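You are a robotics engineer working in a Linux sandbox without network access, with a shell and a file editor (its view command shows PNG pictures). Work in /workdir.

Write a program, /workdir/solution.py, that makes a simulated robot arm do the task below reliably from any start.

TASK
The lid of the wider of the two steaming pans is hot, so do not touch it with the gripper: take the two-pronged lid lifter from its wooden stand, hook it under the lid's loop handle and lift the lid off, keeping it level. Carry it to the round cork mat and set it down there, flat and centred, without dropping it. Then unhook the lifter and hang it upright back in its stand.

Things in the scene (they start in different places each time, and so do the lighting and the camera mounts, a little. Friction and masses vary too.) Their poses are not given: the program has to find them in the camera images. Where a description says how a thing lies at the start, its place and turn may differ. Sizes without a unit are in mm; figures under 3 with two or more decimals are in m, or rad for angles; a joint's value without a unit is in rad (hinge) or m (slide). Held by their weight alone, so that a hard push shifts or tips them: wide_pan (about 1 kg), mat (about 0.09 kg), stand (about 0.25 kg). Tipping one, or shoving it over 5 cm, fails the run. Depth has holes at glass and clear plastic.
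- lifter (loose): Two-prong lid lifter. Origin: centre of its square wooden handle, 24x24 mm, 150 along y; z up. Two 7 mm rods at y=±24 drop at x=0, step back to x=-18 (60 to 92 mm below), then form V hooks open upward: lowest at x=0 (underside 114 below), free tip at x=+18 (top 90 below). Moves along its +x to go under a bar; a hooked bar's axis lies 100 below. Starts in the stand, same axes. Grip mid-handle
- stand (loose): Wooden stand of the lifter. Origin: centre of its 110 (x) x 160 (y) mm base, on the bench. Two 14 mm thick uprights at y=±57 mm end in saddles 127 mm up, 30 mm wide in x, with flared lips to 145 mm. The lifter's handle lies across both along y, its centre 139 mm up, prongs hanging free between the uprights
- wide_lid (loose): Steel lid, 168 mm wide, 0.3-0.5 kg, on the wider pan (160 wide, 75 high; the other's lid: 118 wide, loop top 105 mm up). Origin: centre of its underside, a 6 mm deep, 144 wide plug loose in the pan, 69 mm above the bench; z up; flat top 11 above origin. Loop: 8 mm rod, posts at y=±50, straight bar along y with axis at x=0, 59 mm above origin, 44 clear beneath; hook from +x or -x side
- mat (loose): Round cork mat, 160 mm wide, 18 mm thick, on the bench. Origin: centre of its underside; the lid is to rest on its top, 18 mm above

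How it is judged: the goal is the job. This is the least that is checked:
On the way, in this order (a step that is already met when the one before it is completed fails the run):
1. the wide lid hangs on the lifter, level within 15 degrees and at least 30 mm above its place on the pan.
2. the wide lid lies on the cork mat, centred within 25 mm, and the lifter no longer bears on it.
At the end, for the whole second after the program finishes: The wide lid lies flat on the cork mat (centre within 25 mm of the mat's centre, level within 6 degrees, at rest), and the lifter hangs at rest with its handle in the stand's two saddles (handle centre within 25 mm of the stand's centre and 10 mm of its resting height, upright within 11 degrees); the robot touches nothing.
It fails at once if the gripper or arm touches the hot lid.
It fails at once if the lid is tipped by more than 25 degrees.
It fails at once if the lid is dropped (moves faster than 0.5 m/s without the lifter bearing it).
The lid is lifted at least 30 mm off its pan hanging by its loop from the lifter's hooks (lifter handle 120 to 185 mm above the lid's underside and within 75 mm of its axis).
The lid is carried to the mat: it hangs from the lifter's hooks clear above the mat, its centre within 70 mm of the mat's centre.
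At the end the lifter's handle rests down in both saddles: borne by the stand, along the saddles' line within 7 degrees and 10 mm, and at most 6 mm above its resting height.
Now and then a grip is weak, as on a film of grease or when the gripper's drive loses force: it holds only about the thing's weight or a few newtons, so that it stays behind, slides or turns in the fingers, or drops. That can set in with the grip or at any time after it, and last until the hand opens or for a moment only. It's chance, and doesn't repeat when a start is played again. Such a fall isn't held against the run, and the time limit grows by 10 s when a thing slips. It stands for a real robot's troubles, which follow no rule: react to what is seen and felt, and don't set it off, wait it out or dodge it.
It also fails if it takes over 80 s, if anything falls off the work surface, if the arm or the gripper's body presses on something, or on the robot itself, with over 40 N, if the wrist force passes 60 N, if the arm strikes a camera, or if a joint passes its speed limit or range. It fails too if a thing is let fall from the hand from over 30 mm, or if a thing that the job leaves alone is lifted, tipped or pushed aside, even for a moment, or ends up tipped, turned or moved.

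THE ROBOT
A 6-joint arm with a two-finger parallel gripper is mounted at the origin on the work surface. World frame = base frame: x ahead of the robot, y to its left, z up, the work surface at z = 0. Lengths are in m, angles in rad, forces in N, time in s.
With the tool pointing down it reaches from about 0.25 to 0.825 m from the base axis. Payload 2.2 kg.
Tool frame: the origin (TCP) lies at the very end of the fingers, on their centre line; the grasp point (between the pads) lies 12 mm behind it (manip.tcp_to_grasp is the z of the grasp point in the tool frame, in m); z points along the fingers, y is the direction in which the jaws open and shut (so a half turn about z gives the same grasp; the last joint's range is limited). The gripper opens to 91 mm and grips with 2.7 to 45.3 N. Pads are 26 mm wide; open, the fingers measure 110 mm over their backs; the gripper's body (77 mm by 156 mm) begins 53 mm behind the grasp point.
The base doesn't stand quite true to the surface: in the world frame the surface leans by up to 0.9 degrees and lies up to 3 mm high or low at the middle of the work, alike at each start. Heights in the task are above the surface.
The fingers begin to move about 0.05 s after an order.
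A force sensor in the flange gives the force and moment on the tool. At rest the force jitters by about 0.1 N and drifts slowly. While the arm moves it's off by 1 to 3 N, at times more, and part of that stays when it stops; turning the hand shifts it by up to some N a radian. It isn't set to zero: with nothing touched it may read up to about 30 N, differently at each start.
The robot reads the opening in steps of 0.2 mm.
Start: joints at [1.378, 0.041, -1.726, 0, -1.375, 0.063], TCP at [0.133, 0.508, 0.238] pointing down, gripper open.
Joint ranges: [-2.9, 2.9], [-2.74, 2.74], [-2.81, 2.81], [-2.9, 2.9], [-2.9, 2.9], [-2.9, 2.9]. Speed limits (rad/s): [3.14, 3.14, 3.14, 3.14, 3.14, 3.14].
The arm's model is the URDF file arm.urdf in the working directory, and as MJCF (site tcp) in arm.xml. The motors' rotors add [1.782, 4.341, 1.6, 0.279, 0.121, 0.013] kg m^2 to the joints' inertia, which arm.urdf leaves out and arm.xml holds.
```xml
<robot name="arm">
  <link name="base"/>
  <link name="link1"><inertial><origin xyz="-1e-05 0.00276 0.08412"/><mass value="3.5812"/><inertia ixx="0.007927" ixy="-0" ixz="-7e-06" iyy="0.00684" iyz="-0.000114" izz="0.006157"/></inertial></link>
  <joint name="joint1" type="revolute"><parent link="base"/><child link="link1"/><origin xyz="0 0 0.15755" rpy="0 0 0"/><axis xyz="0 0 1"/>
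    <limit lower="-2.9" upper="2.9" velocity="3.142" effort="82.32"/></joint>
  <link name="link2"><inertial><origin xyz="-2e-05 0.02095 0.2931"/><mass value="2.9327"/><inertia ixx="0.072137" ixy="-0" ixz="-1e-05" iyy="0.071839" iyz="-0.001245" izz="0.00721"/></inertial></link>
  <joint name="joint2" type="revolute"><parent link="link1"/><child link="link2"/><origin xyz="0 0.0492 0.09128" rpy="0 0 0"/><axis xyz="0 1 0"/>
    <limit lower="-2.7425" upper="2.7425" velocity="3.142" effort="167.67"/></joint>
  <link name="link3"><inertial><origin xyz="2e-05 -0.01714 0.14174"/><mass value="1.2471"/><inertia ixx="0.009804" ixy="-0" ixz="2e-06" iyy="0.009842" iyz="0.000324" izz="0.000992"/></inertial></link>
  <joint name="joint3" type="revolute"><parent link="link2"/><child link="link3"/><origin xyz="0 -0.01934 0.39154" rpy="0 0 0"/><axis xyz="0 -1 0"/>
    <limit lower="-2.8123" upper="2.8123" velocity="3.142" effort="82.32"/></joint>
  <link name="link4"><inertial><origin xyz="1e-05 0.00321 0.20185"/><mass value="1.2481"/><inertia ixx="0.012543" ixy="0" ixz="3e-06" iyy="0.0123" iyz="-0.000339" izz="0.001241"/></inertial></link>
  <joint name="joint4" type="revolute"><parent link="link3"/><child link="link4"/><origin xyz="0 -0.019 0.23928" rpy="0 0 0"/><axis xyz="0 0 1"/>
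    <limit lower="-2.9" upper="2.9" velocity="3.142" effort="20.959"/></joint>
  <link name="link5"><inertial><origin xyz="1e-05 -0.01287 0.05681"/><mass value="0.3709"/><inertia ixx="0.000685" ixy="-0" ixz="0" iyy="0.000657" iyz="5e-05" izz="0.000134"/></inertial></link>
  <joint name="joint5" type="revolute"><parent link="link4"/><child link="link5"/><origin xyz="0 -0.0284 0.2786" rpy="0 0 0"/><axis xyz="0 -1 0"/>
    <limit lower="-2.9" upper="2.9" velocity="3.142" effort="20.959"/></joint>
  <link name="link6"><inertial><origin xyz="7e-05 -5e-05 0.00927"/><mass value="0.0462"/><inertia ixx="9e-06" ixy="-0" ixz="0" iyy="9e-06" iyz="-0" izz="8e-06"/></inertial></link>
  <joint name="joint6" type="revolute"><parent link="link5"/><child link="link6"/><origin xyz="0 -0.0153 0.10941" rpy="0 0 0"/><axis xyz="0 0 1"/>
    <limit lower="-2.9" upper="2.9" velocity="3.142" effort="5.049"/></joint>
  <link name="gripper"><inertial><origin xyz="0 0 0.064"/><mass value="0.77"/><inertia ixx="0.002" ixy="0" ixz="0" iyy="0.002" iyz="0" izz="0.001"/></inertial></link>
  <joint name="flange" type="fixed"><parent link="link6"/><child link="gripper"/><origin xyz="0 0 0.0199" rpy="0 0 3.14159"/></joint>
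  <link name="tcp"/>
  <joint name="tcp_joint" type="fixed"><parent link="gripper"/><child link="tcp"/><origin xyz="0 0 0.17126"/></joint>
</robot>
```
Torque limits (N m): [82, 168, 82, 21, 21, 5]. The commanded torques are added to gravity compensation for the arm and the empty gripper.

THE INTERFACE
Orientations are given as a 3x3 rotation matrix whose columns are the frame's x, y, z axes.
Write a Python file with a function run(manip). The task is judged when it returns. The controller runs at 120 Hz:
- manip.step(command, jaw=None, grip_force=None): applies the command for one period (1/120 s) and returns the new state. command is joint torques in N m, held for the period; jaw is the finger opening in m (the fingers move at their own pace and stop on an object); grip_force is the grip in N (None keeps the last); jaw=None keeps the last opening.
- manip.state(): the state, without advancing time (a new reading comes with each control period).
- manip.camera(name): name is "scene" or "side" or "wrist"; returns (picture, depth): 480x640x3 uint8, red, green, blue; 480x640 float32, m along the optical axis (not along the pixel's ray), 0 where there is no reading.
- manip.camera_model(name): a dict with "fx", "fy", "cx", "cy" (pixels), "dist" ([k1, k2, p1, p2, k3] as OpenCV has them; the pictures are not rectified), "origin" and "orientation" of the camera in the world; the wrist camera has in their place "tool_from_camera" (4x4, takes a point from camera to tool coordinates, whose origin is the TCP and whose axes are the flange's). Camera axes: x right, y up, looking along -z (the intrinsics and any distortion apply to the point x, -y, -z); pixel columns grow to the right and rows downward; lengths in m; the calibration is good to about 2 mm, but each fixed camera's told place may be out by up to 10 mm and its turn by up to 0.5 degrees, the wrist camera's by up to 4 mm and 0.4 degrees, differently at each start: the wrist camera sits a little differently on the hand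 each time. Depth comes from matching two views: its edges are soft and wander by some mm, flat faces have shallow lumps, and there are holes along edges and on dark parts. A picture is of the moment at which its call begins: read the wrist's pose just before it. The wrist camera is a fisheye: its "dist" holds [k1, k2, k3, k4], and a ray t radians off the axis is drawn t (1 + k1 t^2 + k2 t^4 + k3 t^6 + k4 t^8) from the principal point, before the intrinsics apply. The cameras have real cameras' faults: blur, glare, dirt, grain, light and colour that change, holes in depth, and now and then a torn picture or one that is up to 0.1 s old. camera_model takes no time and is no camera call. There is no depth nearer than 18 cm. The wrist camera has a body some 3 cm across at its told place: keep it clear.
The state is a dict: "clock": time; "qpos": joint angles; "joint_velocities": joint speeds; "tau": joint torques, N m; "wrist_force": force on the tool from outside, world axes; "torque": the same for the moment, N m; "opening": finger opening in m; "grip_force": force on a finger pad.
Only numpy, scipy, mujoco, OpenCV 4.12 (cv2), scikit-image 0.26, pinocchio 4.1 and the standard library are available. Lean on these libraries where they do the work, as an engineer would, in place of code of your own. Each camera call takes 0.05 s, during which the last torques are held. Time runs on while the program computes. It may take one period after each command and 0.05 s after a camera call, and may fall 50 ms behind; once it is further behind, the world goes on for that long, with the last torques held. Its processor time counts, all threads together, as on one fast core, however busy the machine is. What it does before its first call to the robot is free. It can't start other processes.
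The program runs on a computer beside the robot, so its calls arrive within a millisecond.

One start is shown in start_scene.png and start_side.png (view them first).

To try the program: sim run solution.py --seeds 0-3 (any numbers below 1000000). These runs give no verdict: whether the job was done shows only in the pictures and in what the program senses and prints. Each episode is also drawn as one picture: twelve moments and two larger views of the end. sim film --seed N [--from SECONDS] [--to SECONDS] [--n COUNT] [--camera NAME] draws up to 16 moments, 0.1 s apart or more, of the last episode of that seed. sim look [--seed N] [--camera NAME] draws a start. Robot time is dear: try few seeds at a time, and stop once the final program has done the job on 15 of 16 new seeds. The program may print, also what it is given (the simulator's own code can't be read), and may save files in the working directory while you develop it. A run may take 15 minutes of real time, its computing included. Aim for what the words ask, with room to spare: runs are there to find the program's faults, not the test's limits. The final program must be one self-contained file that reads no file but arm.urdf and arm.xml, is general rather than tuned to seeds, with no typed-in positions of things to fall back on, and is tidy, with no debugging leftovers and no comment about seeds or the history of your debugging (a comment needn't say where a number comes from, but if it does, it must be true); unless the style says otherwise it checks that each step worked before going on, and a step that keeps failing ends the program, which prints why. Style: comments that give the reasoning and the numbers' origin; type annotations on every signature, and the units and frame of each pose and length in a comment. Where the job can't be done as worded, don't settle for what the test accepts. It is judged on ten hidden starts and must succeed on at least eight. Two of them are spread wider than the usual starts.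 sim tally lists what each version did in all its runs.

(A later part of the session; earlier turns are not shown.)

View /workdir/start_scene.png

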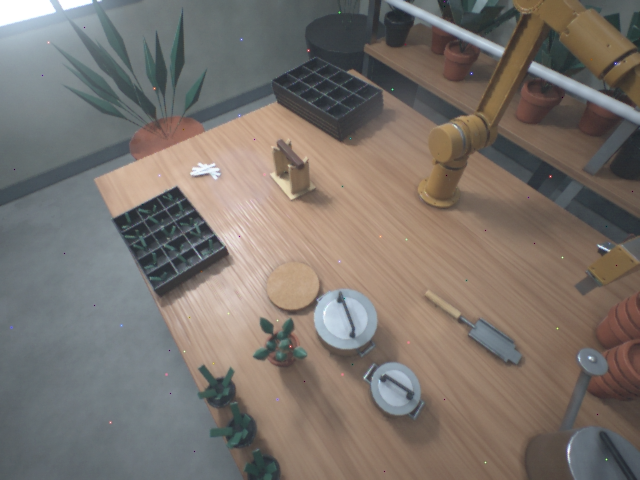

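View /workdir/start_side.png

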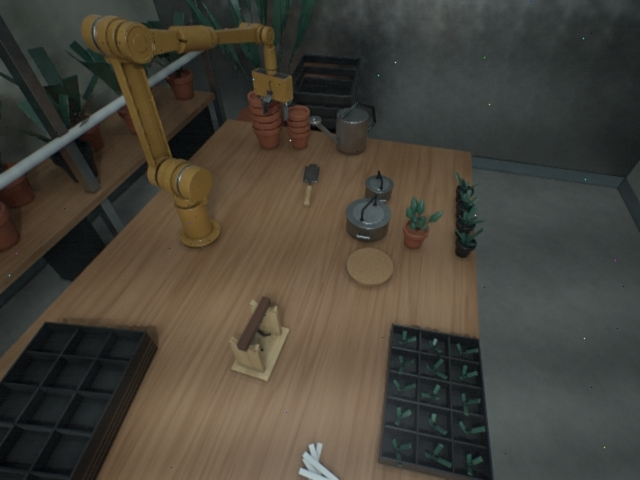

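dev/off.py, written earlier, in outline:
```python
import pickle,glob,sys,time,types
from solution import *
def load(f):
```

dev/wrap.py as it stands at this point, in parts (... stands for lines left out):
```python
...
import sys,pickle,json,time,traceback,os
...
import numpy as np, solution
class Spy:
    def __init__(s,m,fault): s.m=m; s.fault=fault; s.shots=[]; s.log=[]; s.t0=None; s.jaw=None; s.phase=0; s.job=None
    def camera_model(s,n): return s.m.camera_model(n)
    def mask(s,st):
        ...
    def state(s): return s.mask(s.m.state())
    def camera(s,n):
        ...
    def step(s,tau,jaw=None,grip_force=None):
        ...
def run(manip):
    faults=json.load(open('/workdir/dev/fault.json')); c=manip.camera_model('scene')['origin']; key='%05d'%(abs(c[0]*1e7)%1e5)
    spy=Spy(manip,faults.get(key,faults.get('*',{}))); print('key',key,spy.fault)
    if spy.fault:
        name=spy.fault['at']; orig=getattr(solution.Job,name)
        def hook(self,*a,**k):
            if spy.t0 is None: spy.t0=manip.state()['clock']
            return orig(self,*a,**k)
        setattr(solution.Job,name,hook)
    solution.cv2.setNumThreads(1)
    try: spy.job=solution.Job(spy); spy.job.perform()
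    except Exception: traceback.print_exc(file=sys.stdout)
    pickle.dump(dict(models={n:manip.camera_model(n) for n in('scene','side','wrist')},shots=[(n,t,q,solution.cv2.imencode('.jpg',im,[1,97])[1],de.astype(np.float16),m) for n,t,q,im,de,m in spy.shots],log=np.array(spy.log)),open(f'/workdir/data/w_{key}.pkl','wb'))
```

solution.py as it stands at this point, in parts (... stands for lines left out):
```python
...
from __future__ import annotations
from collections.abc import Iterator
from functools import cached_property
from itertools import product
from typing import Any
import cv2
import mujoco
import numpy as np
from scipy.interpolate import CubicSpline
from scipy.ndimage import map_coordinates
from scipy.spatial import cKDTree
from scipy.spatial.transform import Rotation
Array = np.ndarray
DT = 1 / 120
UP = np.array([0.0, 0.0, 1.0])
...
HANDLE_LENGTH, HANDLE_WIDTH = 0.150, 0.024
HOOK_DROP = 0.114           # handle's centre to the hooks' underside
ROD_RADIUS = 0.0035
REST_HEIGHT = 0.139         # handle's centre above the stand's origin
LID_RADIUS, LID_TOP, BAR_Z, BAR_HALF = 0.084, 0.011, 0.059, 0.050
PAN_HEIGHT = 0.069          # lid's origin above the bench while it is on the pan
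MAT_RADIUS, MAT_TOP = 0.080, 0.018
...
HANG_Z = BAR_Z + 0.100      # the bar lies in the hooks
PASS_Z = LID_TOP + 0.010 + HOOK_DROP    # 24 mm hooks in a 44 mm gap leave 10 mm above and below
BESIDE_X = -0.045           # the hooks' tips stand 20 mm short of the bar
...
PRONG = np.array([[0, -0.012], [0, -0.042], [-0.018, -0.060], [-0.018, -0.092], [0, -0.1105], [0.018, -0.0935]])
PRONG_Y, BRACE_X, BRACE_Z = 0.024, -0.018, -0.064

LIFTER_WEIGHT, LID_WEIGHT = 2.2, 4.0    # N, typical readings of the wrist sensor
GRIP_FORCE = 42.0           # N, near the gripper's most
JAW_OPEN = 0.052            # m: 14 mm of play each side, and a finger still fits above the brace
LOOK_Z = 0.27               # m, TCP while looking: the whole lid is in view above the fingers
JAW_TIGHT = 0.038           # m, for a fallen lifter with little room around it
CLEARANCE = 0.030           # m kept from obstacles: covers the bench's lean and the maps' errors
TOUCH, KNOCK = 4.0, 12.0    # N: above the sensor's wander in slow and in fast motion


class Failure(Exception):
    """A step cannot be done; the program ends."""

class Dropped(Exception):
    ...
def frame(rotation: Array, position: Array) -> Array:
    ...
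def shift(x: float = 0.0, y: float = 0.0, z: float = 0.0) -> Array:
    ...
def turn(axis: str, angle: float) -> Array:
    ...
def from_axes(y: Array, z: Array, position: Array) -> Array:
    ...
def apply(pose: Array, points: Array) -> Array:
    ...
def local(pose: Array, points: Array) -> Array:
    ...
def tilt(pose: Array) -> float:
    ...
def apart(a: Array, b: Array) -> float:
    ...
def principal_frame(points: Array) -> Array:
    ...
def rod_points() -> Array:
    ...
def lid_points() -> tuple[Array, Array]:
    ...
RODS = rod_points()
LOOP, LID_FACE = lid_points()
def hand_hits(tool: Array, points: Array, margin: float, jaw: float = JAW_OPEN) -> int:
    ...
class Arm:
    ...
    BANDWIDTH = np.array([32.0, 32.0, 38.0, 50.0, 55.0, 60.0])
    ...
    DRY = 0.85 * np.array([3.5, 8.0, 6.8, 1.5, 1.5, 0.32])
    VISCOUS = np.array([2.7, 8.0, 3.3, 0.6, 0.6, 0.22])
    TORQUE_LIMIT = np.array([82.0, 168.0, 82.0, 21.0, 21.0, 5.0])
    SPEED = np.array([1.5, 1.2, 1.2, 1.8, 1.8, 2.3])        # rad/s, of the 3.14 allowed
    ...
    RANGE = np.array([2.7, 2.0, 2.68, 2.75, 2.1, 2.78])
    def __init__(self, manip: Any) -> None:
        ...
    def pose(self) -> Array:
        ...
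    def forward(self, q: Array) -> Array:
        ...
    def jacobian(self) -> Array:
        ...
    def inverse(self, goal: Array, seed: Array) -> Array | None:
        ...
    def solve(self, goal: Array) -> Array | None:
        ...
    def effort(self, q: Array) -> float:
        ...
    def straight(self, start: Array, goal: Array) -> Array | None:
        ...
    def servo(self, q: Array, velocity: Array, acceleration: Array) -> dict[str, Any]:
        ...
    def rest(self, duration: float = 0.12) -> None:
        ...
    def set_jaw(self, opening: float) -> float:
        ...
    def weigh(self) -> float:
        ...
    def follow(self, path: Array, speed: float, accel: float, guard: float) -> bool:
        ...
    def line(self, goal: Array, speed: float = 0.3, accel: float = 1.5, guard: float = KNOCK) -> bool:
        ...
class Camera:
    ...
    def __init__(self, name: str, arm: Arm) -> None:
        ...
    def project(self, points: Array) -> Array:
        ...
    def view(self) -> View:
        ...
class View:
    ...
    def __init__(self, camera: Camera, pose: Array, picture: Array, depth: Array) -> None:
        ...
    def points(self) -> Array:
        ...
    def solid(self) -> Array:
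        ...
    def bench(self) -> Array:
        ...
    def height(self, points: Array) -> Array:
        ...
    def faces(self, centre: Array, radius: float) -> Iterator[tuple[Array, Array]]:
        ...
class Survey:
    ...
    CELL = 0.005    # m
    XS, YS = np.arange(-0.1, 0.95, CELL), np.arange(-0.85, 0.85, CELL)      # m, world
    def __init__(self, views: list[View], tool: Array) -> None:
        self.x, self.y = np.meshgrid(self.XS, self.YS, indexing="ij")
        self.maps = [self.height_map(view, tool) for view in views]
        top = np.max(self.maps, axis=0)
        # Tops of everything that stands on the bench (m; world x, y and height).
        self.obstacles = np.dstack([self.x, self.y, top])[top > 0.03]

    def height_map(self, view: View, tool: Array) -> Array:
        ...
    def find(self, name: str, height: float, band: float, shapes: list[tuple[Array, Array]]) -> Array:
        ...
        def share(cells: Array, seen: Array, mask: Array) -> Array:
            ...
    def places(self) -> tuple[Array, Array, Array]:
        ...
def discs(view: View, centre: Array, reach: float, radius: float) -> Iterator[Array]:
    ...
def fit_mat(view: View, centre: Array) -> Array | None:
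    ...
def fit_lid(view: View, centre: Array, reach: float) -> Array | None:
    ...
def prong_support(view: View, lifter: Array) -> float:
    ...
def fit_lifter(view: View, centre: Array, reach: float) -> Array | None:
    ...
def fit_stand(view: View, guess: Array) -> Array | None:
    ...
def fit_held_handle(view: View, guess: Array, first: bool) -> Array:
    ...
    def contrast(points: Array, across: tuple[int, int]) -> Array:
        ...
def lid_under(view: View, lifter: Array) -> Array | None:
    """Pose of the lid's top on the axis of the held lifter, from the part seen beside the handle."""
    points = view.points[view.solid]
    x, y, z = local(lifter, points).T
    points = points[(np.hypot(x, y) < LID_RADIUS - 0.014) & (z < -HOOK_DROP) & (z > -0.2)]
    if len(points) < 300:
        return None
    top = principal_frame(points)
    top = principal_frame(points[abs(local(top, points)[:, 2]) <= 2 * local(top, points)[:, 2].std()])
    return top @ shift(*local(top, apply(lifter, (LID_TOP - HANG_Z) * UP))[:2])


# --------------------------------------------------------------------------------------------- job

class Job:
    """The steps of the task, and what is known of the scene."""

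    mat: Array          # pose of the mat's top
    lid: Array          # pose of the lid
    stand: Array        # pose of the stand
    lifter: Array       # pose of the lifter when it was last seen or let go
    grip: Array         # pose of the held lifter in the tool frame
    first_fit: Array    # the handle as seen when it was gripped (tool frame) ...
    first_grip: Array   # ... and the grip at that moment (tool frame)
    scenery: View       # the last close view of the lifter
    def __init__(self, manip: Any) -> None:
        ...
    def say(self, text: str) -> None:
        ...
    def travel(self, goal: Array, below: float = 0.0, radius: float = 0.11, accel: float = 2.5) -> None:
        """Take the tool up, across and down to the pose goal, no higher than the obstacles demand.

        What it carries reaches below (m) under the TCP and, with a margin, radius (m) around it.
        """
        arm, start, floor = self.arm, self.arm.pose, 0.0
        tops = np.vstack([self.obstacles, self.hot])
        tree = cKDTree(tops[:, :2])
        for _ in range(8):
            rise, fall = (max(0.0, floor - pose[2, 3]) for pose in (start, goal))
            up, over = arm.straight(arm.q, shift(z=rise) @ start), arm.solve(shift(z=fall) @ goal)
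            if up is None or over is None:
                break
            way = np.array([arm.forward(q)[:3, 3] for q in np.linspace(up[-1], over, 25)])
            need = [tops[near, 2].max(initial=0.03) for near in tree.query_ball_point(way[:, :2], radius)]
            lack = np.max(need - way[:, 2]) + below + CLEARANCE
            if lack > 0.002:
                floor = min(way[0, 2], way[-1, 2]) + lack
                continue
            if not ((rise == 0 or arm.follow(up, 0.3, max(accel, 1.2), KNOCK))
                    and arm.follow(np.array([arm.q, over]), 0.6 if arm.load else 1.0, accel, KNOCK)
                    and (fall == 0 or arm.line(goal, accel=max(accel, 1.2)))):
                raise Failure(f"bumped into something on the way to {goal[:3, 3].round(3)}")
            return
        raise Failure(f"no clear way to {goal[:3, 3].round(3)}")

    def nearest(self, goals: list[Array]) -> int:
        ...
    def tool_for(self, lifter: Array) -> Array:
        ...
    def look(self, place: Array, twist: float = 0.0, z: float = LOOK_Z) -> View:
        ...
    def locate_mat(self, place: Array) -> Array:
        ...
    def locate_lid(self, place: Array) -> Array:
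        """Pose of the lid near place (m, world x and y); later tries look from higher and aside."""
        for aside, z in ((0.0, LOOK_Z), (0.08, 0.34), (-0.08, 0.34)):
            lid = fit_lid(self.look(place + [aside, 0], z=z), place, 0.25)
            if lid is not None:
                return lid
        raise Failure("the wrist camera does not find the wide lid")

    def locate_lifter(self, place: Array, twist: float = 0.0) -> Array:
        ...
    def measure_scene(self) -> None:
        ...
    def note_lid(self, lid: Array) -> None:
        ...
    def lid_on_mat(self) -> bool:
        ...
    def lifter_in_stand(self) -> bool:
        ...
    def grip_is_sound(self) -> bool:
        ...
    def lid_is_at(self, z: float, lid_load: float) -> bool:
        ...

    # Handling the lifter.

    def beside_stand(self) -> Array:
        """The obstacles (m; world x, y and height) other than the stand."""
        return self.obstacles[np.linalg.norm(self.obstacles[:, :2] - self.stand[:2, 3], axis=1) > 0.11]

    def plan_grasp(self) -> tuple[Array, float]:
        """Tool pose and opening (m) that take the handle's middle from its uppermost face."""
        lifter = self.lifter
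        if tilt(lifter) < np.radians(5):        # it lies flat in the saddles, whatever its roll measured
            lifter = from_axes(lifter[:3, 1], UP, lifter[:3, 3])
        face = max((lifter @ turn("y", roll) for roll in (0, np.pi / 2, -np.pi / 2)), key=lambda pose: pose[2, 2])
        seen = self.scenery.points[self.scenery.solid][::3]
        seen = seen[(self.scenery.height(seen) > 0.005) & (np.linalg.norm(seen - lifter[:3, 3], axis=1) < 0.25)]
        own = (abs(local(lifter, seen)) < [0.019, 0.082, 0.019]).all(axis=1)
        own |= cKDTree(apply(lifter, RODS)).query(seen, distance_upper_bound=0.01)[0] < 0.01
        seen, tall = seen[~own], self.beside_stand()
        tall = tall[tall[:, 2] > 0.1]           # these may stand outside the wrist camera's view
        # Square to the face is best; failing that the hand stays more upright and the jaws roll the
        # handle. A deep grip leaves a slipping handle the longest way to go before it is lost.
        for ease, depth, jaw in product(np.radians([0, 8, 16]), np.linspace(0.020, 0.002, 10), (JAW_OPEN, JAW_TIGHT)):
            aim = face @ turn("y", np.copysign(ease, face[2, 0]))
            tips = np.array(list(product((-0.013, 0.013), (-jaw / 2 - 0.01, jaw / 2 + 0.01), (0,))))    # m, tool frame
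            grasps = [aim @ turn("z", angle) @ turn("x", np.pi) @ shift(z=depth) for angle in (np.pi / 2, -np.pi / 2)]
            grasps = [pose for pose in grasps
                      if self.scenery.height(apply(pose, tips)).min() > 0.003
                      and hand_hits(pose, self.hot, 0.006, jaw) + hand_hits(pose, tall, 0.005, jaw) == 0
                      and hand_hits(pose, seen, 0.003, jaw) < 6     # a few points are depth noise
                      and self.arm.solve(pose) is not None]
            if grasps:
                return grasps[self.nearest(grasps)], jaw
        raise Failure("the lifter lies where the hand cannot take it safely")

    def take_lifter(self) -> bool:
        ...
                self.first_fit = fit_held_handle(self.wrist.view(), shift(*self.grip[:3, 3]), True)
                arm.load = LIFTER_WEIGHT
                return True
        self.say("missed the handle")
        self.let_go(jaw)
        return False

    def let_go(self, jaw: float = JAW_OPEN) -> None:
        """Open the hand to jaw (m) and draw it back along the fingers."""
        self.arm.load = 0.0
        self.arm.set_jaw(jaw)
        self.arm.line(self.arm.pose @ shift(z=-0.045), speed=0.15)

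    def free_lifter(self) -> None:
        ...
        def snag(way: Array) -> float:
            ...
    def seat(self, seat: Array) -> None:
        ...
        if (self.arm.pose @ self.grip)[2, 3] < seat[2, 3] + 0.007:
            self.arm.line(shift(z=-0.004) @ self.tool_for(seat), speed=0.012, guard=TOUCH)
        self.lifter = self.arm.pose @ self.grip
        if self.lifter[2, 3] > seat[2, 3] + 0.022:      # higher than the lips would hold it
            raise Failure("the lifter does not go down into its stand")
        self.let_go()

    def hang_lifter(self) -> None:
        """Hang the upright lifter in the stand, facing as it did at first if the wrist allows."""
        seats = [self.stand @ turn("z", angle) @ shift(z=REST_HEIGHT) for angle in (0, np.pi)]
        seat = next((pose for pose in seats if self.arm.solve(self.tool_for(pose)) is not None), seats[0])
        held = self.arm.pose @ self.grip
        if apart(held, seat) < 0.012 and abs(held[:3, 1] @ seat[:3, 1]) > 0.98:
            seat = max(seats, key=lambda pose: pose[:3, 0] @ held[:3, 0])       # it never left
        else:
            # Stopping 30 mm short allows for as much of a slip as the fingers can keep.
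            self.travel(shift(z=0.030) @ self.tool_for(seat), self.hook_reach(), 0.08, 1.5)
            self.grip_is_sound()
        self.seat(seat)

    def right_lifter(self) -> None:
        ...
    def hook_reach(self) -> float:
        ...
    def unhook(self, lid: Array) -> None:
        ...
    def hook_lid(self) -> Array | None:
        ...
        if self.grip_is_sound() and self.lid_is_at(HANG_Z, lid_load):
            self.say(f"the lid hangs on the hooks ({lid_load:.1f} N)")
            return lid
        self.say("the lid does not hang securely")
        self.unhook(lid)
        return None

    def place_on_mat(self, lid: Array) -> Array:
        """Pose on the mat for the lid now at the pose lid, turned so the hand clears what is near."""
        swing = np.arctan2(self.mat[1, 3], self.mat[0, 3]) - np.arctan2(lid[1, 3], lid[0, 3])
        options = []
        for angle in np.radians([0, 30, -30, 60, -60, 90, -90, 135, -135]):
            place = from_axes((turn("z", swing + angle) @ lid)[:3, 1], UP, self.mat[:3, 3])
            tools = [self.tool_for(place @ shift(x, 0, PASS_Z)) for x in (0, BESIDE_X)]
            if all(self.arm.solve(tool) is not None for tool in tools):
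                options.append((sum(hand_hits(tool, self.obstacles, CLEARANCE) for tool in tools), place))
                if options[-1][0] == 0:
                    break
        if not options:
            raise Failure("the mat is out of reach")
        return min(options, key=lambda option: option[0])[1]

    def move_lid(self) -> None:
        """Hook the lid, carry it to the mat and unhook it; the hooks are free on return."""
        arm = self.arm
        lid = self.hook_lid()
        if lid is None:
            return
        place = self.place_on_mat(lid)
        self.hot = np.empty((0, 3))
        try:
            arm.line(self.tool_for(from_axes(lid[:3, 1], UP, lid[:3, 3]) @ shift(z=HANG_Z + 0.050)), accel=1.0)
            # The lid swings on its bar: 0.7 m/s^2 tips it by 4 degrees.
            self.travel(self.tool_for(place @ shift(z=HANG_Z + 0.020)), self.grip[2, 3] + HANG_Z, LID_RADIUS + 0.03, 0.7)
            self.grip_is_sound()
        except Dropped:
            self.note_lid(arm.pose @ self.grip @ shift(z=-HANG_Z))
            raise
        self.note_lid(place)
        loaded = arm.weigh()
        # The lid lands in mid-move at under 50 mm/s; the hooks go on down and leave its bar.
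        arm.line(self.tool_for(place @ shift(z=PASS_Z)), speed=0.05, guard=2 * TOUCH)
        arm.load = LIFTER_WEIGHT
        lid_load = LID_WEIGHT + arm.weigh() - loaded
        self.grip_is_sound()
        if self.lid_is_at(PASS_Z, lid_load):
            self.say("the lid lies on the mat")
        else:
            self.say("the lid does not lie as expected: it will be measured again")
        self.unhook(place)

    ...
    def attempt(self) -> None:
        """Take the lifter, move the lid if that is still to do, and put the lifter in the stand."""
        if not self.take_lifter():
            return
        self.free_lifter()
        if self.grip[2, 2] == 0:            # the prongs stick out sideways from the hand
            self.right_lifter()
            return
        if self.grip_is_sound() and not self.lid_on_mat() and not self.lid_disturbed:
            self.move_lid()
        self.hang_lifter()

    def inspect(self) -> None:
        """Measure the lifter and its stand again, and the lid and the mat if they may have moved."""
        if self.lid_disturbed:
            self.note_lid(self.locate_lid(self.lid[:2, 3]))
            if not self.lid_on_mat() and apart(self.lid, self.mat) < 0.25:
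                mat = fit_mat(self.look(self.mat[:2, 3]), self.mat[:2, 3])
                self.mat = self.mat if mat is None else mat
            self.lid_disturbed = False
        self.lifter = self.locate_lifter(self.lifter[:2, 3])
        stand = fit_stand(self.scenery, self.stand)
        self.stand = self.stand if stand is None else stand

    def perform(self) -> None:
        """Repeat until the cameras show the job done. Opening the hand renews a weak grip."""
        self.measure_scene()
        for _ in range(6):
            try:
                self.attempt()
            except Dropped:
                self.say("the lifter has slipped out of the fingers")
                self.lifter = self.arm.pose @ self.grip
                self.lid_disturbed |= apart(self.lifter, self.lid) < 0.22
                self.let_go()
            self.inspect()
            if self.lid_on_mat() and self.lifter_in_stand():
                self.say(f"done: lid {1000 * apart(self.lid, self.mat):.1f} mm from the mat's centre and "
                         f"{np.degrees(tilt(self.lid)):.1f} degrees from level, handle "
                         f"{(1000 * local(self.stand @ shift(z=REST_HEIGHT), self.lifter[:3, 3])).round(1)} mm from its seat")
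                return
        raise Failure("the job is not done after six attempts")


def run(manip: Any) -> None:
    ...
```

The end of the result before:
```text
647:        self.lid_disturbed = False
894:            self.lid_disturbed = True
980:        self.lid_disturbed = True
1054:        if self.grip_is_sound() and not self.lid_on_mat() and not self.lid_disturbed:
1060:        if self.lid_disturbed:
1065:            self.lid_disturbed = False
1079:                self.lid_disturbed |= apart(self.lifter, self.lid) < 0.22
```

```bash
cd /workdir; sed -i 's/ and not self.lid_on_mat() and not self.lid_disturbed:/ and not self.lid_on_mat():/' solution.py
python3 - <<'EOF'
w=open('dev/wrap.py').read()
w=w.replace("    spy=Spy(manip,faults.get(key,faults.get('*',{})))","""    if key not in faults:
        for i,f in enumerate(faults.get('pool',[])):
            try: open(f'/workdir/data/claim{i}','x').close(); faults[key]=f; break
            except FileExistsError: pass
    spy=Spy(manip,faults.get(key,{}))""")
open('dev/wrap.py','w').write(w)
EOF
rm -f data/claim* data/w_60855.pkl; cat > dev/fault.json <<'EOF'
{"pool":[{"kind":"drop","at":"place_on_mat","delay":1.5,"last":0.5},
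{"kind":"drop","at":"lid_is_at","delay":0.0,"last":0.5},
{"kind":"drop","at":"hang_lifter","delay":1.3,"last":0.5},
{"kind":"weak","at":"place_on_mat","delay":0.5,"last":100}]}
EOF
time sim run dev/wrap.py --seeds 20-23
```

```text
seed 20: ran (36.99 s, 0.7 s of it while the program computed)
  peaks (forces smoothed over 0.04 s; joint_speed as a share of its limit): {'wrist_N': 7.46, 'joint_speed': 0.73}
  printed:
    key 72932 {'kind': 'drop', 'at': 'place_on_mat', 'delay': 1.5, 'last': 0.5}
      9.5 s  mat at [ 0.687 -0.05   0.022], lid at [0.554 0.17  0.071], stand at [ 0.52  -0.39   0.009]
     20.5 s  the lid hangs on the hooks (4.0 N)
    [inject drop at 22.0]
     23.1 s  the lifter has slipped out of the fingers
    Traceback (most recent call last):
      File "/workdir/dev/wrap.py", line 37, in run
        try: spy.job=solution.Job(spy); spy.job.perform()
                                        ~~~~~~~~~~~~~~~^^
      File "/workdir/solution.py", line 1075, in perform
        self.attempt()
        ~~~~~~~~~~~~^^
      File "/workdir/solution.py", line 1048, in attempt
        if not self.take_lifter():
               ~~~~~~~~~~~~~~~~^^
      File "/workdir/solution.py", line 855, in take_lifter
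        grasp, jaw = self.plan_grasp()
                     ~~~~~~~~~~~~~~~^^
      File "/workdir/solution.py", line 850, in plan_grasp
        raise Failure("the lifter lies where the hand cannot take it safely")
    solution.Failure: the lifter lies where the hand cannot take it safely
seed 21: ran (37.65 s, 0.62 s of it while the program computed)
  peaks (forces smoothed over 0.04 s; joint_speed as a share of its limit): {'wrist_N': 7.48, 'joint_speed': 0.73}
  printed:
    key 59824 {'kind': 'drop', 'at': 'hang_lifter', 'delay': 1.3, 'last': 0.5}
      9.5 s  mat at [0.63  0.005 0.02 ], lid at [0.548 0.366 0.068], stand at [ 0.571 -0.238  0.005]
     21.2 s  the lid hangs on the hooks (3.9 N)
     27.1 s  the lid lies on the mat
    [inject drop at 30.2]
     31.2 s  the lifter has slipped out of the fingers
    Traceback (most recent call last):
      File "/workdir/dev/wrap.py", line 37, in run
        try: spy.job=solution.Job(spy); spy.job.perform()
                                        ~~~~~~~~~~~~~~~^^
      File "/workdir/solution.py", line 1075, in perform
        self.attempt()
        ~~~~~~~~~~~~^^
      File "/workdir/solution.py", line 1048, in attempt
        if not self.take_lifter():
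               ~~~~~~~~~~~~~~~~^^
      File "/workdir/solution.py", line 855, in take_lifter
        grasp, jaw = self.plan_grasp()
                     ~~~~~~~~~~~~~~~^^
      File "/workdir/solution.py", line 850, in plan_grasp
        raise Failure("the lifter lies where the hand cannot take it safely")
    solution.Failure: the lifter lies where the hand cannot take it safely
seed 22: ran (38.87 s, 0.88 s of it while the program computed)
  peaks (forces smoothed over 0.04 s; joint_speed as a share of its limit): {'wrist_N': 9.33, 'joint_speed': 0.73}
  printed:
    key 62141 {'kind': 'drop', 'at': 'lid_is_at', 'delay': 0.0, 'last': 0.5}
      9.5 s  mat at [0.599 0.062 0.019], lid at [0.611 0.284 0.067], stand at [ 0.501 -0.255  0.005]
     20.5 s  the lid hangs on the hooks (4.1 N)
    [inject drop at 20.5]
     21.6 s  the lifter has slipped out of the fingers
    Traceback (most recent call last):
      File "/workdir/dev/wrap.py", line 37, in run
        try: spy.job=solution.Job(spy); spy.job.perform()
                                        ~~~~~~~~~~~~~~~^^
      File "/workdir/solution.py", line 1075, in perform
        self.attempt()
        ~~~~~~~~~~~~^^
      File "/workdir/solution.py", line 1052, in attempt
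        self.right_lifter()
        ~~~~~~~~~~~~~~~~~^^
      File "/workdir/solution.py", line 949, in right_lifter
        self.seat(seat)
        ~~~~~~~~~^^^^^^
      File "/workdir/solution.py", line 911, in seat
        raise Failure("the lifter does not go down into its stand")
    solution.Failure: the lifter does not go down into its stand
seed 23: ran (29.76 s, 0.64 s of it while the program computed)
  peaks (forces smoothed over 0.04 s; joint_speed as a share of its limit): {'wrist_N': 7.93, 'joint_speed': 0.73}
  printed:
    key 99587 {'kind': 'weak', 'at': 'place_on_mat', 'delay': 0.5, 'last': 100}
      9.4 s  mat at [0.631 0.022 0.021], lid at [0.494 0.304 0.071], stand at [ 0.579 -0.293  0.007]
     20.9 s  the lid hangs on the hooks (4.2 N)
    [inject weak at 21.4]
     22.0 s  the lifter has slipped out of the fingers
    Traceback (most recent call last):
      File "/workdir/dev/wrap.py", line 37, in run
        try: spy.job=solution.Job(spy); spy.job.perform()
                                        ~~~~~~~~~~~~~~~^^
      File "/workdir/solution.py", line 1075, in perform
        self.attempt()
        ~~~~~~~~~~~~^^
      File "/workdir/solution.py", line 1048, in attempt
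        if not self.take_lifter():
               ~~~~~~~~~~~~~~~~^^
      File "/workdir/solution.py", line 855, in take_lifter
        grasp, jaw = self.plan_grasp()
                     ~~~~~~~~~~~~~~~^^
      File "/workdir/solution.py", line 850, in plan_grasp
        raise Failure("the lifter lies where the hand cannot take it safely")
    solution.Failure: the lifter lies where the hand cannot take it safely
seed 20 drawn, picture: /workdir/pics/film_21_20.png
seed 21 drawn, picture: /workdir/pics/film_21_21.png
seed 22 drawn, picture: /workdir/pics/film_21_22.png
seed 23 drawn, picture: /workdir/pics/film_21_23.png
4 run

real	0m56.636s
user	0m0.038s
sys	0m0.004s
```

```bash
cd /workdir; cat > dev/v8.py <<'EOF'
import sys; sys.path.insert(0,'dev')
from off import *
def views(k):
    o=pickle.load(open(f'data/w_{k}.pkl','rb')); man=types.SimpleNamespace(camera_model=lambda n:o['models'][n],state=lambda:{'qpos':np.zeros(6),'clock':0})
    arm=Arm(man); cams={n:Camera(n,arm) for n in o['models']}; V=[]
    for n,t,q,im,de,m in o['shots']:
        if n=='wrist': cams[n].mount=m
        v=View(cams[n],arm.forward(q)@m if n=='wrist' else cams[n].mount,cv2.imdecode(im,1) if im.ndim==1 else im,np.float32(de)); v.t=t; v.q=q; V.append(v)
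    return o,arm,V
if __name__=='__main__':
  T=[]
  for k in sys.argv[1:]:
    o,arm,V=views(k); print(k,[round(v.t,1) for v in V]); r=[]
    for v in V[-2:]:
        im=v.picture[...,::-1].copy()
        try:
            l=fit_lifter(v,v.pose[:2,3],.35); lid=fit_lid(v,v.pose[:2,3],.35); print(' ',d(l),'| lid',d(lid))
            if l is not None:
                print('   ',v.height(l[:3,3]).round(3),l[2,:3]*100,prong_support(v,l))
                for u in v.camera.project(local(v.pose,apply(l,RODS))): cv2.circle(im,tuple(np.int32(u)),1,(0,255,0),-1)
        except Failure: pass
        r.append(im[:400])
    T.append(np.hstack(r))
  cv2.imwrite('pics/a.png',np.vstack(T))
EOF
python3 dev/v8.py 72932 59824 62141 99587; python3 -c "
import cv2,numpy as np
I=[cv2.imread(f'pics/film_21_{s}.png')[675:] for s in range(20,24)]
cv2.imwrite('pics/b.png',np.vstack(I))"
```

View /workdir/pics/a.png

View /workdir/pics/b.png

```text
72932 [0.1, 0.1, 2.6, 3.6, 5.1, 8.0, 9.4, 12.8, 13.4, 17.1, 20.4, 20.5, 26.7, 28.0, 29.0, 29.7, 30.2, 31.7, 33.1, 34.7, 35.6]
  None | lid None
  [668.9 163.7  15. ] yaw -163.5 tilt 94.5 | lid [565.5 153.5  77.1] yaw -7.4 tilt 6.0
    0.013 [99.7 -0.5 -7.8] 0.8108108108108109
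59824 [0.1, 0.1, 2.5, 3.6, 5.1, 8.0, 9.5, 13.3, 13.9, 17.8, 21.1, 21.2, 25.0, 27.0, 27.0, 33.9, 34.8, 36.3]
  None | lid [629.    1.7  19.5] yaw 125.3 tilt 0.9
  [ 586.6 -221.2   25. ] yaw 64.9 tilt 90.8 | lid None
    0.02 [-100.    -0.3   -1.5] 0.7432432432432432
62141 [0.1, 0.1, 2.6, 3.5, 5.0, 8.0, 9.4, 12.9, 13.5, 17.1, 20.4, 20.5, 24.8, 25.7, 26.5, 27.1, 30.5]
  [526.8 299.8  90.7] yaw 170.2 tilt 96.7 | lid [606.7 284.1  68.1] yaw 179.4 tilt 0.7
    0.092 [ 99.3  -1.4 -11.7] 0.7837837837837838
  None | lid None
99587 [0.1, 0.1, 2.5, 3.5, 5.0, 7.9, 9.4, 13.2, 13.7, 17.4, 20.8, 20.8, 24.9, 25.5, 26.9, 28.4]
  [373.4 224.7  16.2] yaw -167.3 tilt 96.7 | lid [491.8 302.6  70.8] yaw -155.1 tilt 0.9
    0.013 [-99.3  -0.9 -11.7] 0.8243243243243243
  [374.2 222.5  16.1] yaw -165.9 tilt 97.6 | lid None
    0.013 [-99.1  -1.4 -13.2] 0.8918918918918919
```

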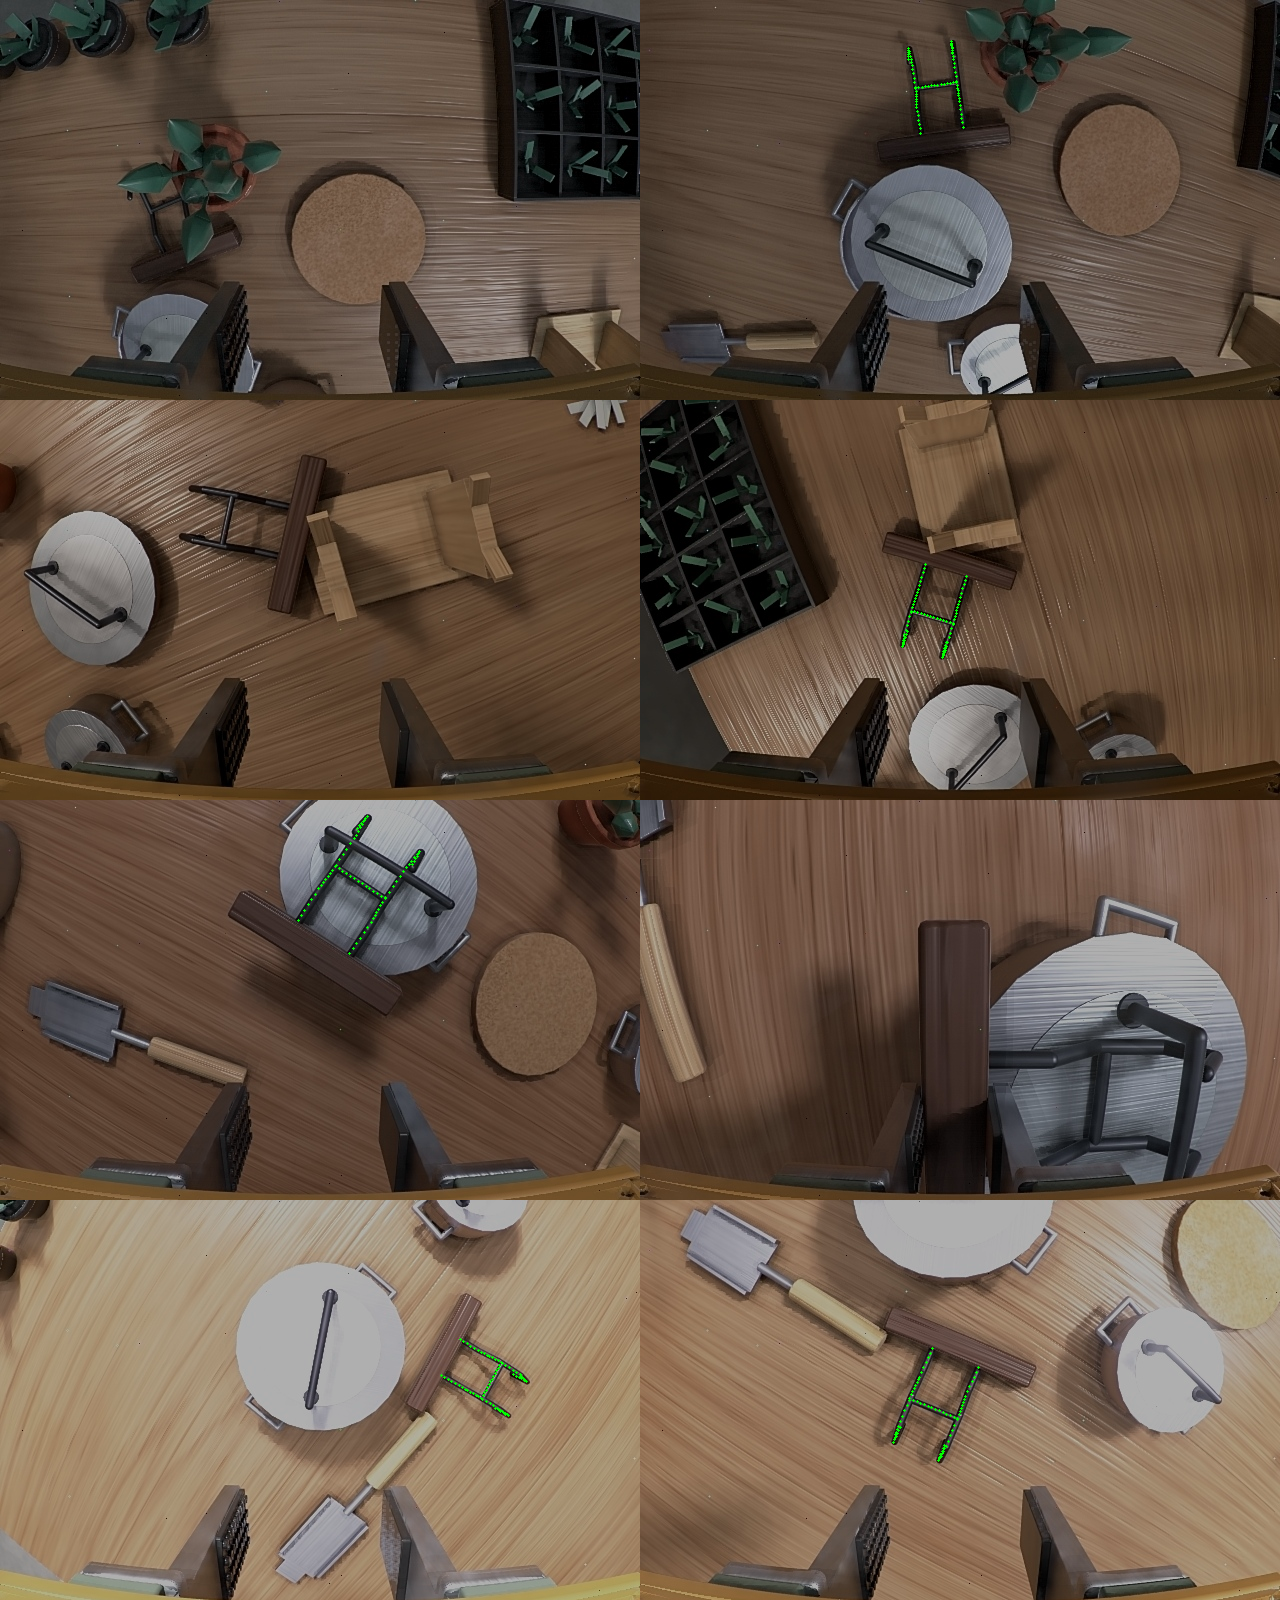

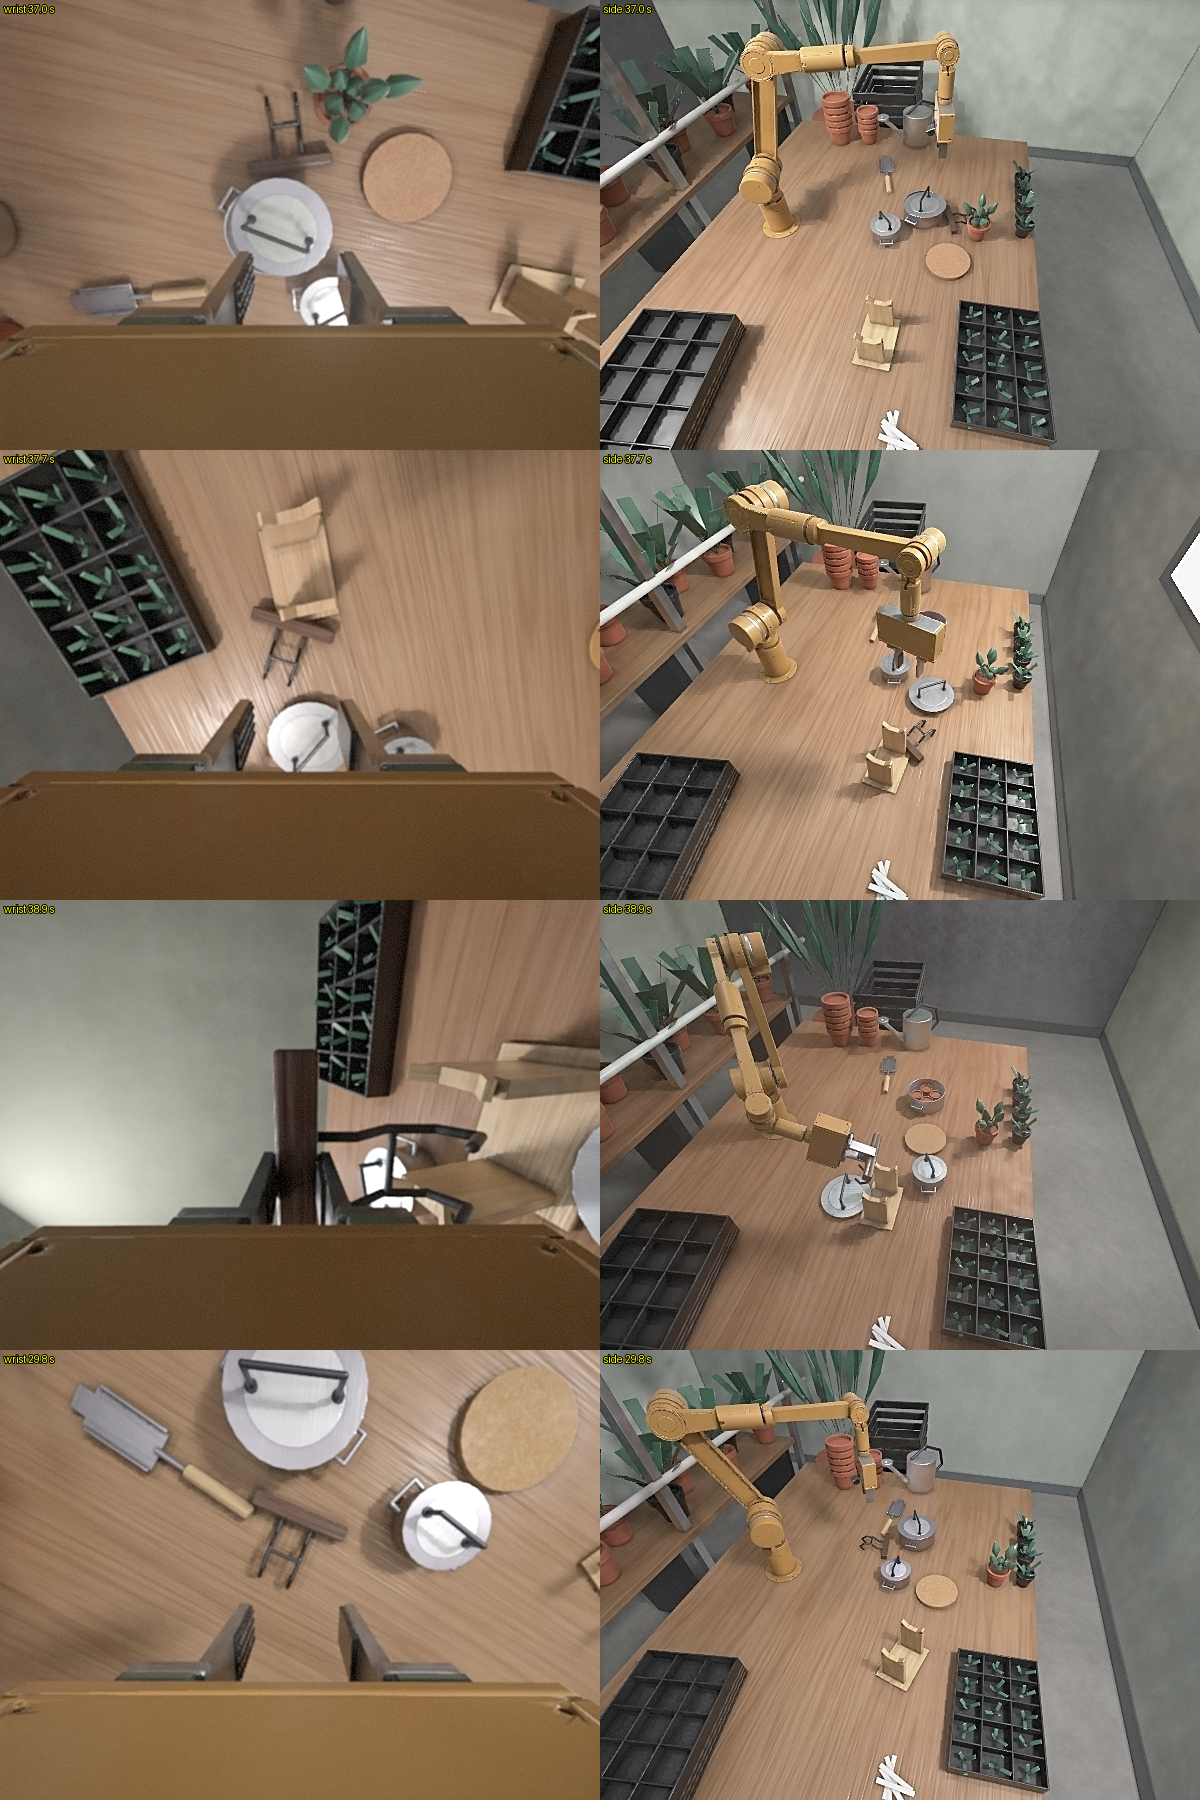

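```bash
cd /workdir; python3 - <<'EOF'
s=open('solution.py').read()
def rep(a,b):
    global s
    assert s.count(a)==1,a; s=s.replace(a,b)
def between(a,b,new):
    global s
    i=s.index(a); j=s.index(b,i); s=s[:i]+new+s[j:]
rep("[top > 0.03]","[top > 0.013]")
rep("""CLEARANCE = 0.030""","""JAW_PRONGS = 0.070          # m, across both prongs
CLEARANCE = 0.030""")
between("    def plan_grasp","    def let_go",'''    def handle_grasps(self) -> Iterator[tuple[Array, float]]:
        """Tool poses and openings (m) for the handle's middle from its uppermost face, best first."""
        lifter = self.lifter
        if tilt(lifter) < np.radians(5):        # it lies flat in the saddles, whatever its roll measured
            lifter = from_axes(lifter[:3, 1], UP, lifter[:3, 3])
        face = max((lifter @ turn("y", roll) for roll in (0, np.pi / 2, -np.pi / 2)), key=lambda pose: pose[2, 2])
        # Square to the face is best; failing that the hand stays more upright and the jaws roll the
        # handle. A deep grip leaves a slipping handle the longest way to go before it is lost.
        for ease, depth, jaw in product(np.radians([0, 8, 16]), np.linspace(0.020, 0.002, 7), (JAW_OPEN, JAW_TIGHT)):
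            aim = face @ turn("y", np.copysign(ease, face[2, 0])) @ turn("z", np.pi / 2)
            yield aim @ turn("x", np.pi) @ shift(z=depth), jaw

    def prong_grasps(self) -> Iterator[tuple[Array, float]]:
        """Tool poses and openings (m) across both prongs of a lifter on its side, best first."""
        for lean, back, depth in product(np.radians([0, 15, -15, 30, -30]), (0.042, 0.052), (0.012, 0.008, 0.004)):
            place = apply(self.lifter, -back * UP)      # near the knees, where it balances
            yield from_axes(self.lifter[:3, 1], -UP, place) @ turn("y", lean) @ shift(z=depth), JAW_PRONGS

    def first_safe(self, candidates: Iterator[tuple[Array, float]]) -> tuple[Array, float] | None:
        """The first grasp (tool pose, opening in m), either way round, that has room and is in reach."""
        seen = self.scenery.points[self.scenery.solid][::3]
        seen = seen[(self.scenery.height(seen) > 0.005) & (np.linalg.norm(seen - self.lifter[:3, 3], axis=1) < 0.25)]
        own = (abs(local(self.lifter, seen)) < [0.019, 0.082, 0.019]).all(axis=1)
        own |= cKDTree(apply(self.lifter, RODS)).query(seen, distance_upper_bound=0.01)[0] < 0.01
        seen, tall = seen[~own], self.beside_stand()
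        tall = tall[tall[:, 2] > 0.1]           # these may stand outside the wrist camera's view
        for grasp, jaw in candidates:
            tips = np.array(list(product((-0.013, 0.013), (-jaw / 2 - 0.01, jaw / 2 + 0.01), (0,))))    # m, tool frame
            safe = [pose for pose in (grasp, grasp @ turn("z", np.pi))
                    if self.scenery.height(apply(pose, tips)).min() > 0.003
                    and hand_hits(pose, self.hot, 0.006, jaw) + hand_hits(pose, tall, 0.005, jaw) == 0
                    and hand_hits(pose, seen, 0.003, jaw) < 6       # a few points are depth noise
                    and self.arm.solve(pose) is not None]
            if safe:
                return safe[self.nearest(safe)], jaw
        return None

    def close_on(self, grasp: Array, jaw: float, width: float) -> bool:
        """Go to the tool pose grasp, open jaw (m), and grip a part of that width (m), or draw back."""
        arm = self.arm
        arm.manip.step(np.zeros(6), jaw=jaw)
        self.travel(grasp @ shift(z=-0.045))
        # The last part is slow because the fingertips may meet the bench.
        if arm.line(grasp @ shift(z=-0.005), speed=0.1, guard=TOUCH):
            if not arm.line(grasp, speed=0.02, guard=TOUCH):
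                arm.line(arm.pose @ shift(z=-0.001))
            # A handle that cannot roll until it is raised holds the jaws some mm wider.
            if -0.003 < arm.set_jaw(0.0) - width < 0.007:
                self.grip = np.linalg.inv(arm.pose) @ self.lifter
                self.grip[1, 3] = 0         # the jaws have centred it
                arm.load = LIFTER_WEIGHT
                return True
        self.say("missed the lifter")
        self.let_go(jaw)
        return False

    def take_lifter(self) -> bool:
        """Grip the lifter's handle where it was last seen. False, the hand empty, if that is not done."""
        plan = self.first_safe(self.handle_grasps())
        if plan is None:
            self.clear_lifter()
        if plan is None or not self.close_on(*plan, HANDLE_WIDTH):
            return False
        self.grip = self.first_grip = frame(np.rint(self.grip[:3, :3]), self.grip[:3, 3])   # squared by the pads
        self.first_fit = fit_held_handle(self.wrist.view(), shift(*self.grip[:3, 3]), True)
        return True

    def clear_lifter(self) -> None:
        """Take a fallen lifter whose handle is hemmed in by its prongs, and lay it on open ground."""
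        plan = self.first_safe(self.prong_grasps()) if abs(self.lifter[2, 0]) > 0.6 else None
        if plan is None:
            raise Failure("the lifter lies where the hand cannot take it safely")
        if not self.close_on(*plan, 2 * (PRONG_Y + ROD_RADIUS)):
            return
        self.say("moving the lifter to open ground")
        self.free_lifter()
        # The nearest spot well within reach that has 140 mm of room all round, or else the roomiest.
        spots = np.array([[r * np.cos(angle), r * np.sin(angle)]
                          for r in np.arange(0.32, 0.72, 0.02) for angle in np.radians(np.arange(-60, 61, 3))])
        room = cKDTree(np.vstack([self.obstacles, self.hot])[:, :2]).query(spots, k=5)[0][:, -1]
        spot = spots[np.argmax(20 * room.clip(max=0.14) - np.linalg.norm(spots - self.lifter[:2, 3], axis=1))]
        # It rests on its handle and its prongs, which raises the prongs by some 7 degrees.
        swing = np.arctan2(spot[1], spot[0]) - np.arctan2(self.lifter[1, 3], self.lifter[0, 3])
        side = np.sign(self.lifter[2, 0])
        level = np.cross((turn("z", swing) @ self.lifter)[:3, 1], -side * UP)
        lying = from_axes(np.cross(level, side * UP), level, np.r_[spot, 0]) @ turn("y", -side * np.radians(7)) @ shift(z=0.03)
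        lying[2, 3] += 0.013 - self.scenery.height(lying[:3, 3])
        self.travel(shift(z=0.008) @ self.tool_for(lying), 0.02, 0.14, 1.5)
        self.arm.line(shift(z=-0.003) @ self.tool_for(lying), speed=0.015, guard=TOUCH)
        self.lifter = self.arm.pose @ self.grip
        self.let_go(JAW_PRONGS)

''')
between("        def snag(","    def seat(",'''        jaw = self.arm.manip.state()["opening"]

        def snag(way: Array) -> float:
            """How deep (m) the rods cut into the loop on going that way (m, world) and then up."""
            path = np.vstack([np.linspace(0, way, 30), np.linspace(way, way + 0.1 * UP, 40)])
            cuts = np.maximum(0, 0.009 - loop.query(rods + path[:, None])[0].min(axis=1))   # 1.5 mm to spare
            return float(cuts.max() + cuts.mean())

        # 12 mm shows a handle that stays behind, while the fingers still surround it.
        ways = [0.012 * UP]
        if snag(ways[0]) > 0:
            self.lid_disturbed = True
            for angle, rise in product(np.radians(np.arange(0, 360, 30)), (0.001, 0.008, 0.04)):
                way = np.array([0.06 * np.cos(angle), 0.06 * np.sin(angle), rise])
                if not any(hand_hits(shift(*part * way) @ self.arm.pose, self.hot, 0.005, jaw)
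                           for part in (0.25, 0.5, 0.75, 1)):
                    ways.append(way)
        way = min(ways, key=snag)
        if snag(way) > 0.007 or not self.arm.line(shift(*way) @ self.arm.pose, speed=0.07):
            raise Failure("the lifter is caught and cannot be freed")

''')
rep("""LOOP))

        jaw""","""LOOP))
        jaw""")
rep("""            lid = fit_lid(self.look(place + [aside, 0], z=z), place, 0.25)
""","""            self.scenery = self.look(place + [aside, 0], z=z)
            lid = fit_lid(self.scenery, place, 0.25)
""")
rep("# the last close view of the lifter","# the last close view of the lifter or the lid")
rep("""            if not self.lid_on_mat() and apart(self.lid, self.mat) < 0.25:
""","""            if not self.lifter_in_stand():      # this view may show where it has fallen
                seen = fit_lifter(self.scenery, self.lifter[:2, 3], 0.35)
                self.lifter = self.lifter if seen is None else seen
            if not self.lid_on_mat() and apart(self.lid, self.mat) < LID_RADIUS + MAT_RADIUS + 0.01:
""")
rep("for _ in range(6):\n            try","for _ in range(8):\n            try")
rep("after six attempts","after eight attempts")
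open('solution.py','w').write(s)
EOF
cat > dev/v9.py <<'EOF'
import sys; sys.path.insert(0,'dev')
from v8 import *
for k,li,di in (('72932',-1,-1),('59824',-1,-2),('99587',-1,-2),('62141',-2,-2),('39751',-1,-1)):
    o,arm,V=views(k); j=Job.__new__(Job); j.arm=arm; arm.q=V[li].q; j.survey=Survey(V[:2],arm.forward(V[0].q)); m,l,h=j.survey.places(); j.obstacles=j.survey.obstacles
    j.obstacles[np.linalg.norm(j.obstacles[:,:2]-l,axis=1)<.079,2]=.08
    j.stand=shift(*h); j.scenery=V[li]; j.lifter=fit_lifter(V[li],V[li].pose[:2,3],.35); j.note_lid(fit_lid(V[di],V[di].pose[:2,3],.35))
    t=time.process_time(); a=j.first_safe(j.handle_grasps()); b=j.first_safe(j.prong_grasps())
    print(k,len(j.obstacles),[None if p is None else (d(np.linalg.inv(j.lifter)@p[0]),round(np.degrees(np.pi-tilt(p[0]))),p[1]) for p in (a,b)],time.process_time()-t)
    p=a or b
    if p is None: continue
    def close(g,jaw,w): arm.q=arm.solve(g); j.grip=np.linalg.inv(g)@j.lifter; return True
    j.close_on=close; arm.manip.state=lambda:{'opening':.024 if a else .055,'clock':0}
    arm.line=lambda g,**k:(print('   line',(g-arm.pose)[:3,3]*1e3),True)[1]; j.let_go=lambda x:0
    j.travel=lambda g,*a:print('   travel',d(g@j.grip),(g@j.grip)[2,:3]*100,'was',j.lifter[2,:3]*100,arm.solve(g))
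    t=time.process_time()
    try:
        if a: close(*a,0); j.free_lifter()
        else: j.clear_lifter()
    except Failure as e: print(e)
    print('  ',time.process_time()-t)
EOF
OMP_NUM_THREADS=1 python3 dev/v9.py
```

```text
72932 11919 [None, None] 0.045595386000000016
59824 12200 [None, ('[ 12.    0.  -41.8] yaw 0.0 tilt 89.2', 0, 0.07)] 0.04850627699999999
  0.0 s  moving the lifter to open ground
   line [ 0.  0. 12.]
   travel [ 364.5 -148.8   27.8] yaw 57.7 tilt 97.0 [-99.3  -0.  -12.2] was [-100.    -0.3   -1.5] [-0.3 -0.  -2.3  0.1 -0.9 -1.4]
   line [-223.2   74.3   -3.6]
   0.03185722600000007
99587 12251 [None, ('[ 11.9   0.2 -40.4] yaw 180.0 tilt 82.4', 0, 0.07)] 0.024079937999999856
  0.0 s  moving the lifter to open ground
   line [ 0.  0. 12.]
   travel [213.5 274.4  24.8] yaw -148.6 tilt 97.0 [-99.3  -0.  -12.2] was [-99.1  -1.4 -13.2] [ 1.1 -0.3 -2.5  0.  -0.9  0.5]
   line [-155.    36.2   -2.7]
   0.02321798600000058
62141 12013 [('[-2.  0. -0.] yaw 90.0 tilt 90.0', 7, 0.052), ('[ -7.9   0.1 -41.1] yaw 180.0 tilt 83.3', 0, 0.07)] 0.036940280999999686
   line [-60.   0.   1.]
   0.10196180999999971
39751 12578 [('[2.  0.  0.3] yaw 90.0 tilt 82.0', 22, 0.052), ('[  7.   -1.1 -38.2] yaw 180.0 tilt 61.6', 0, 0.07)] 0.04566523999999994
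   line [-60.   0.   1.]
   0.06576294100000002
```

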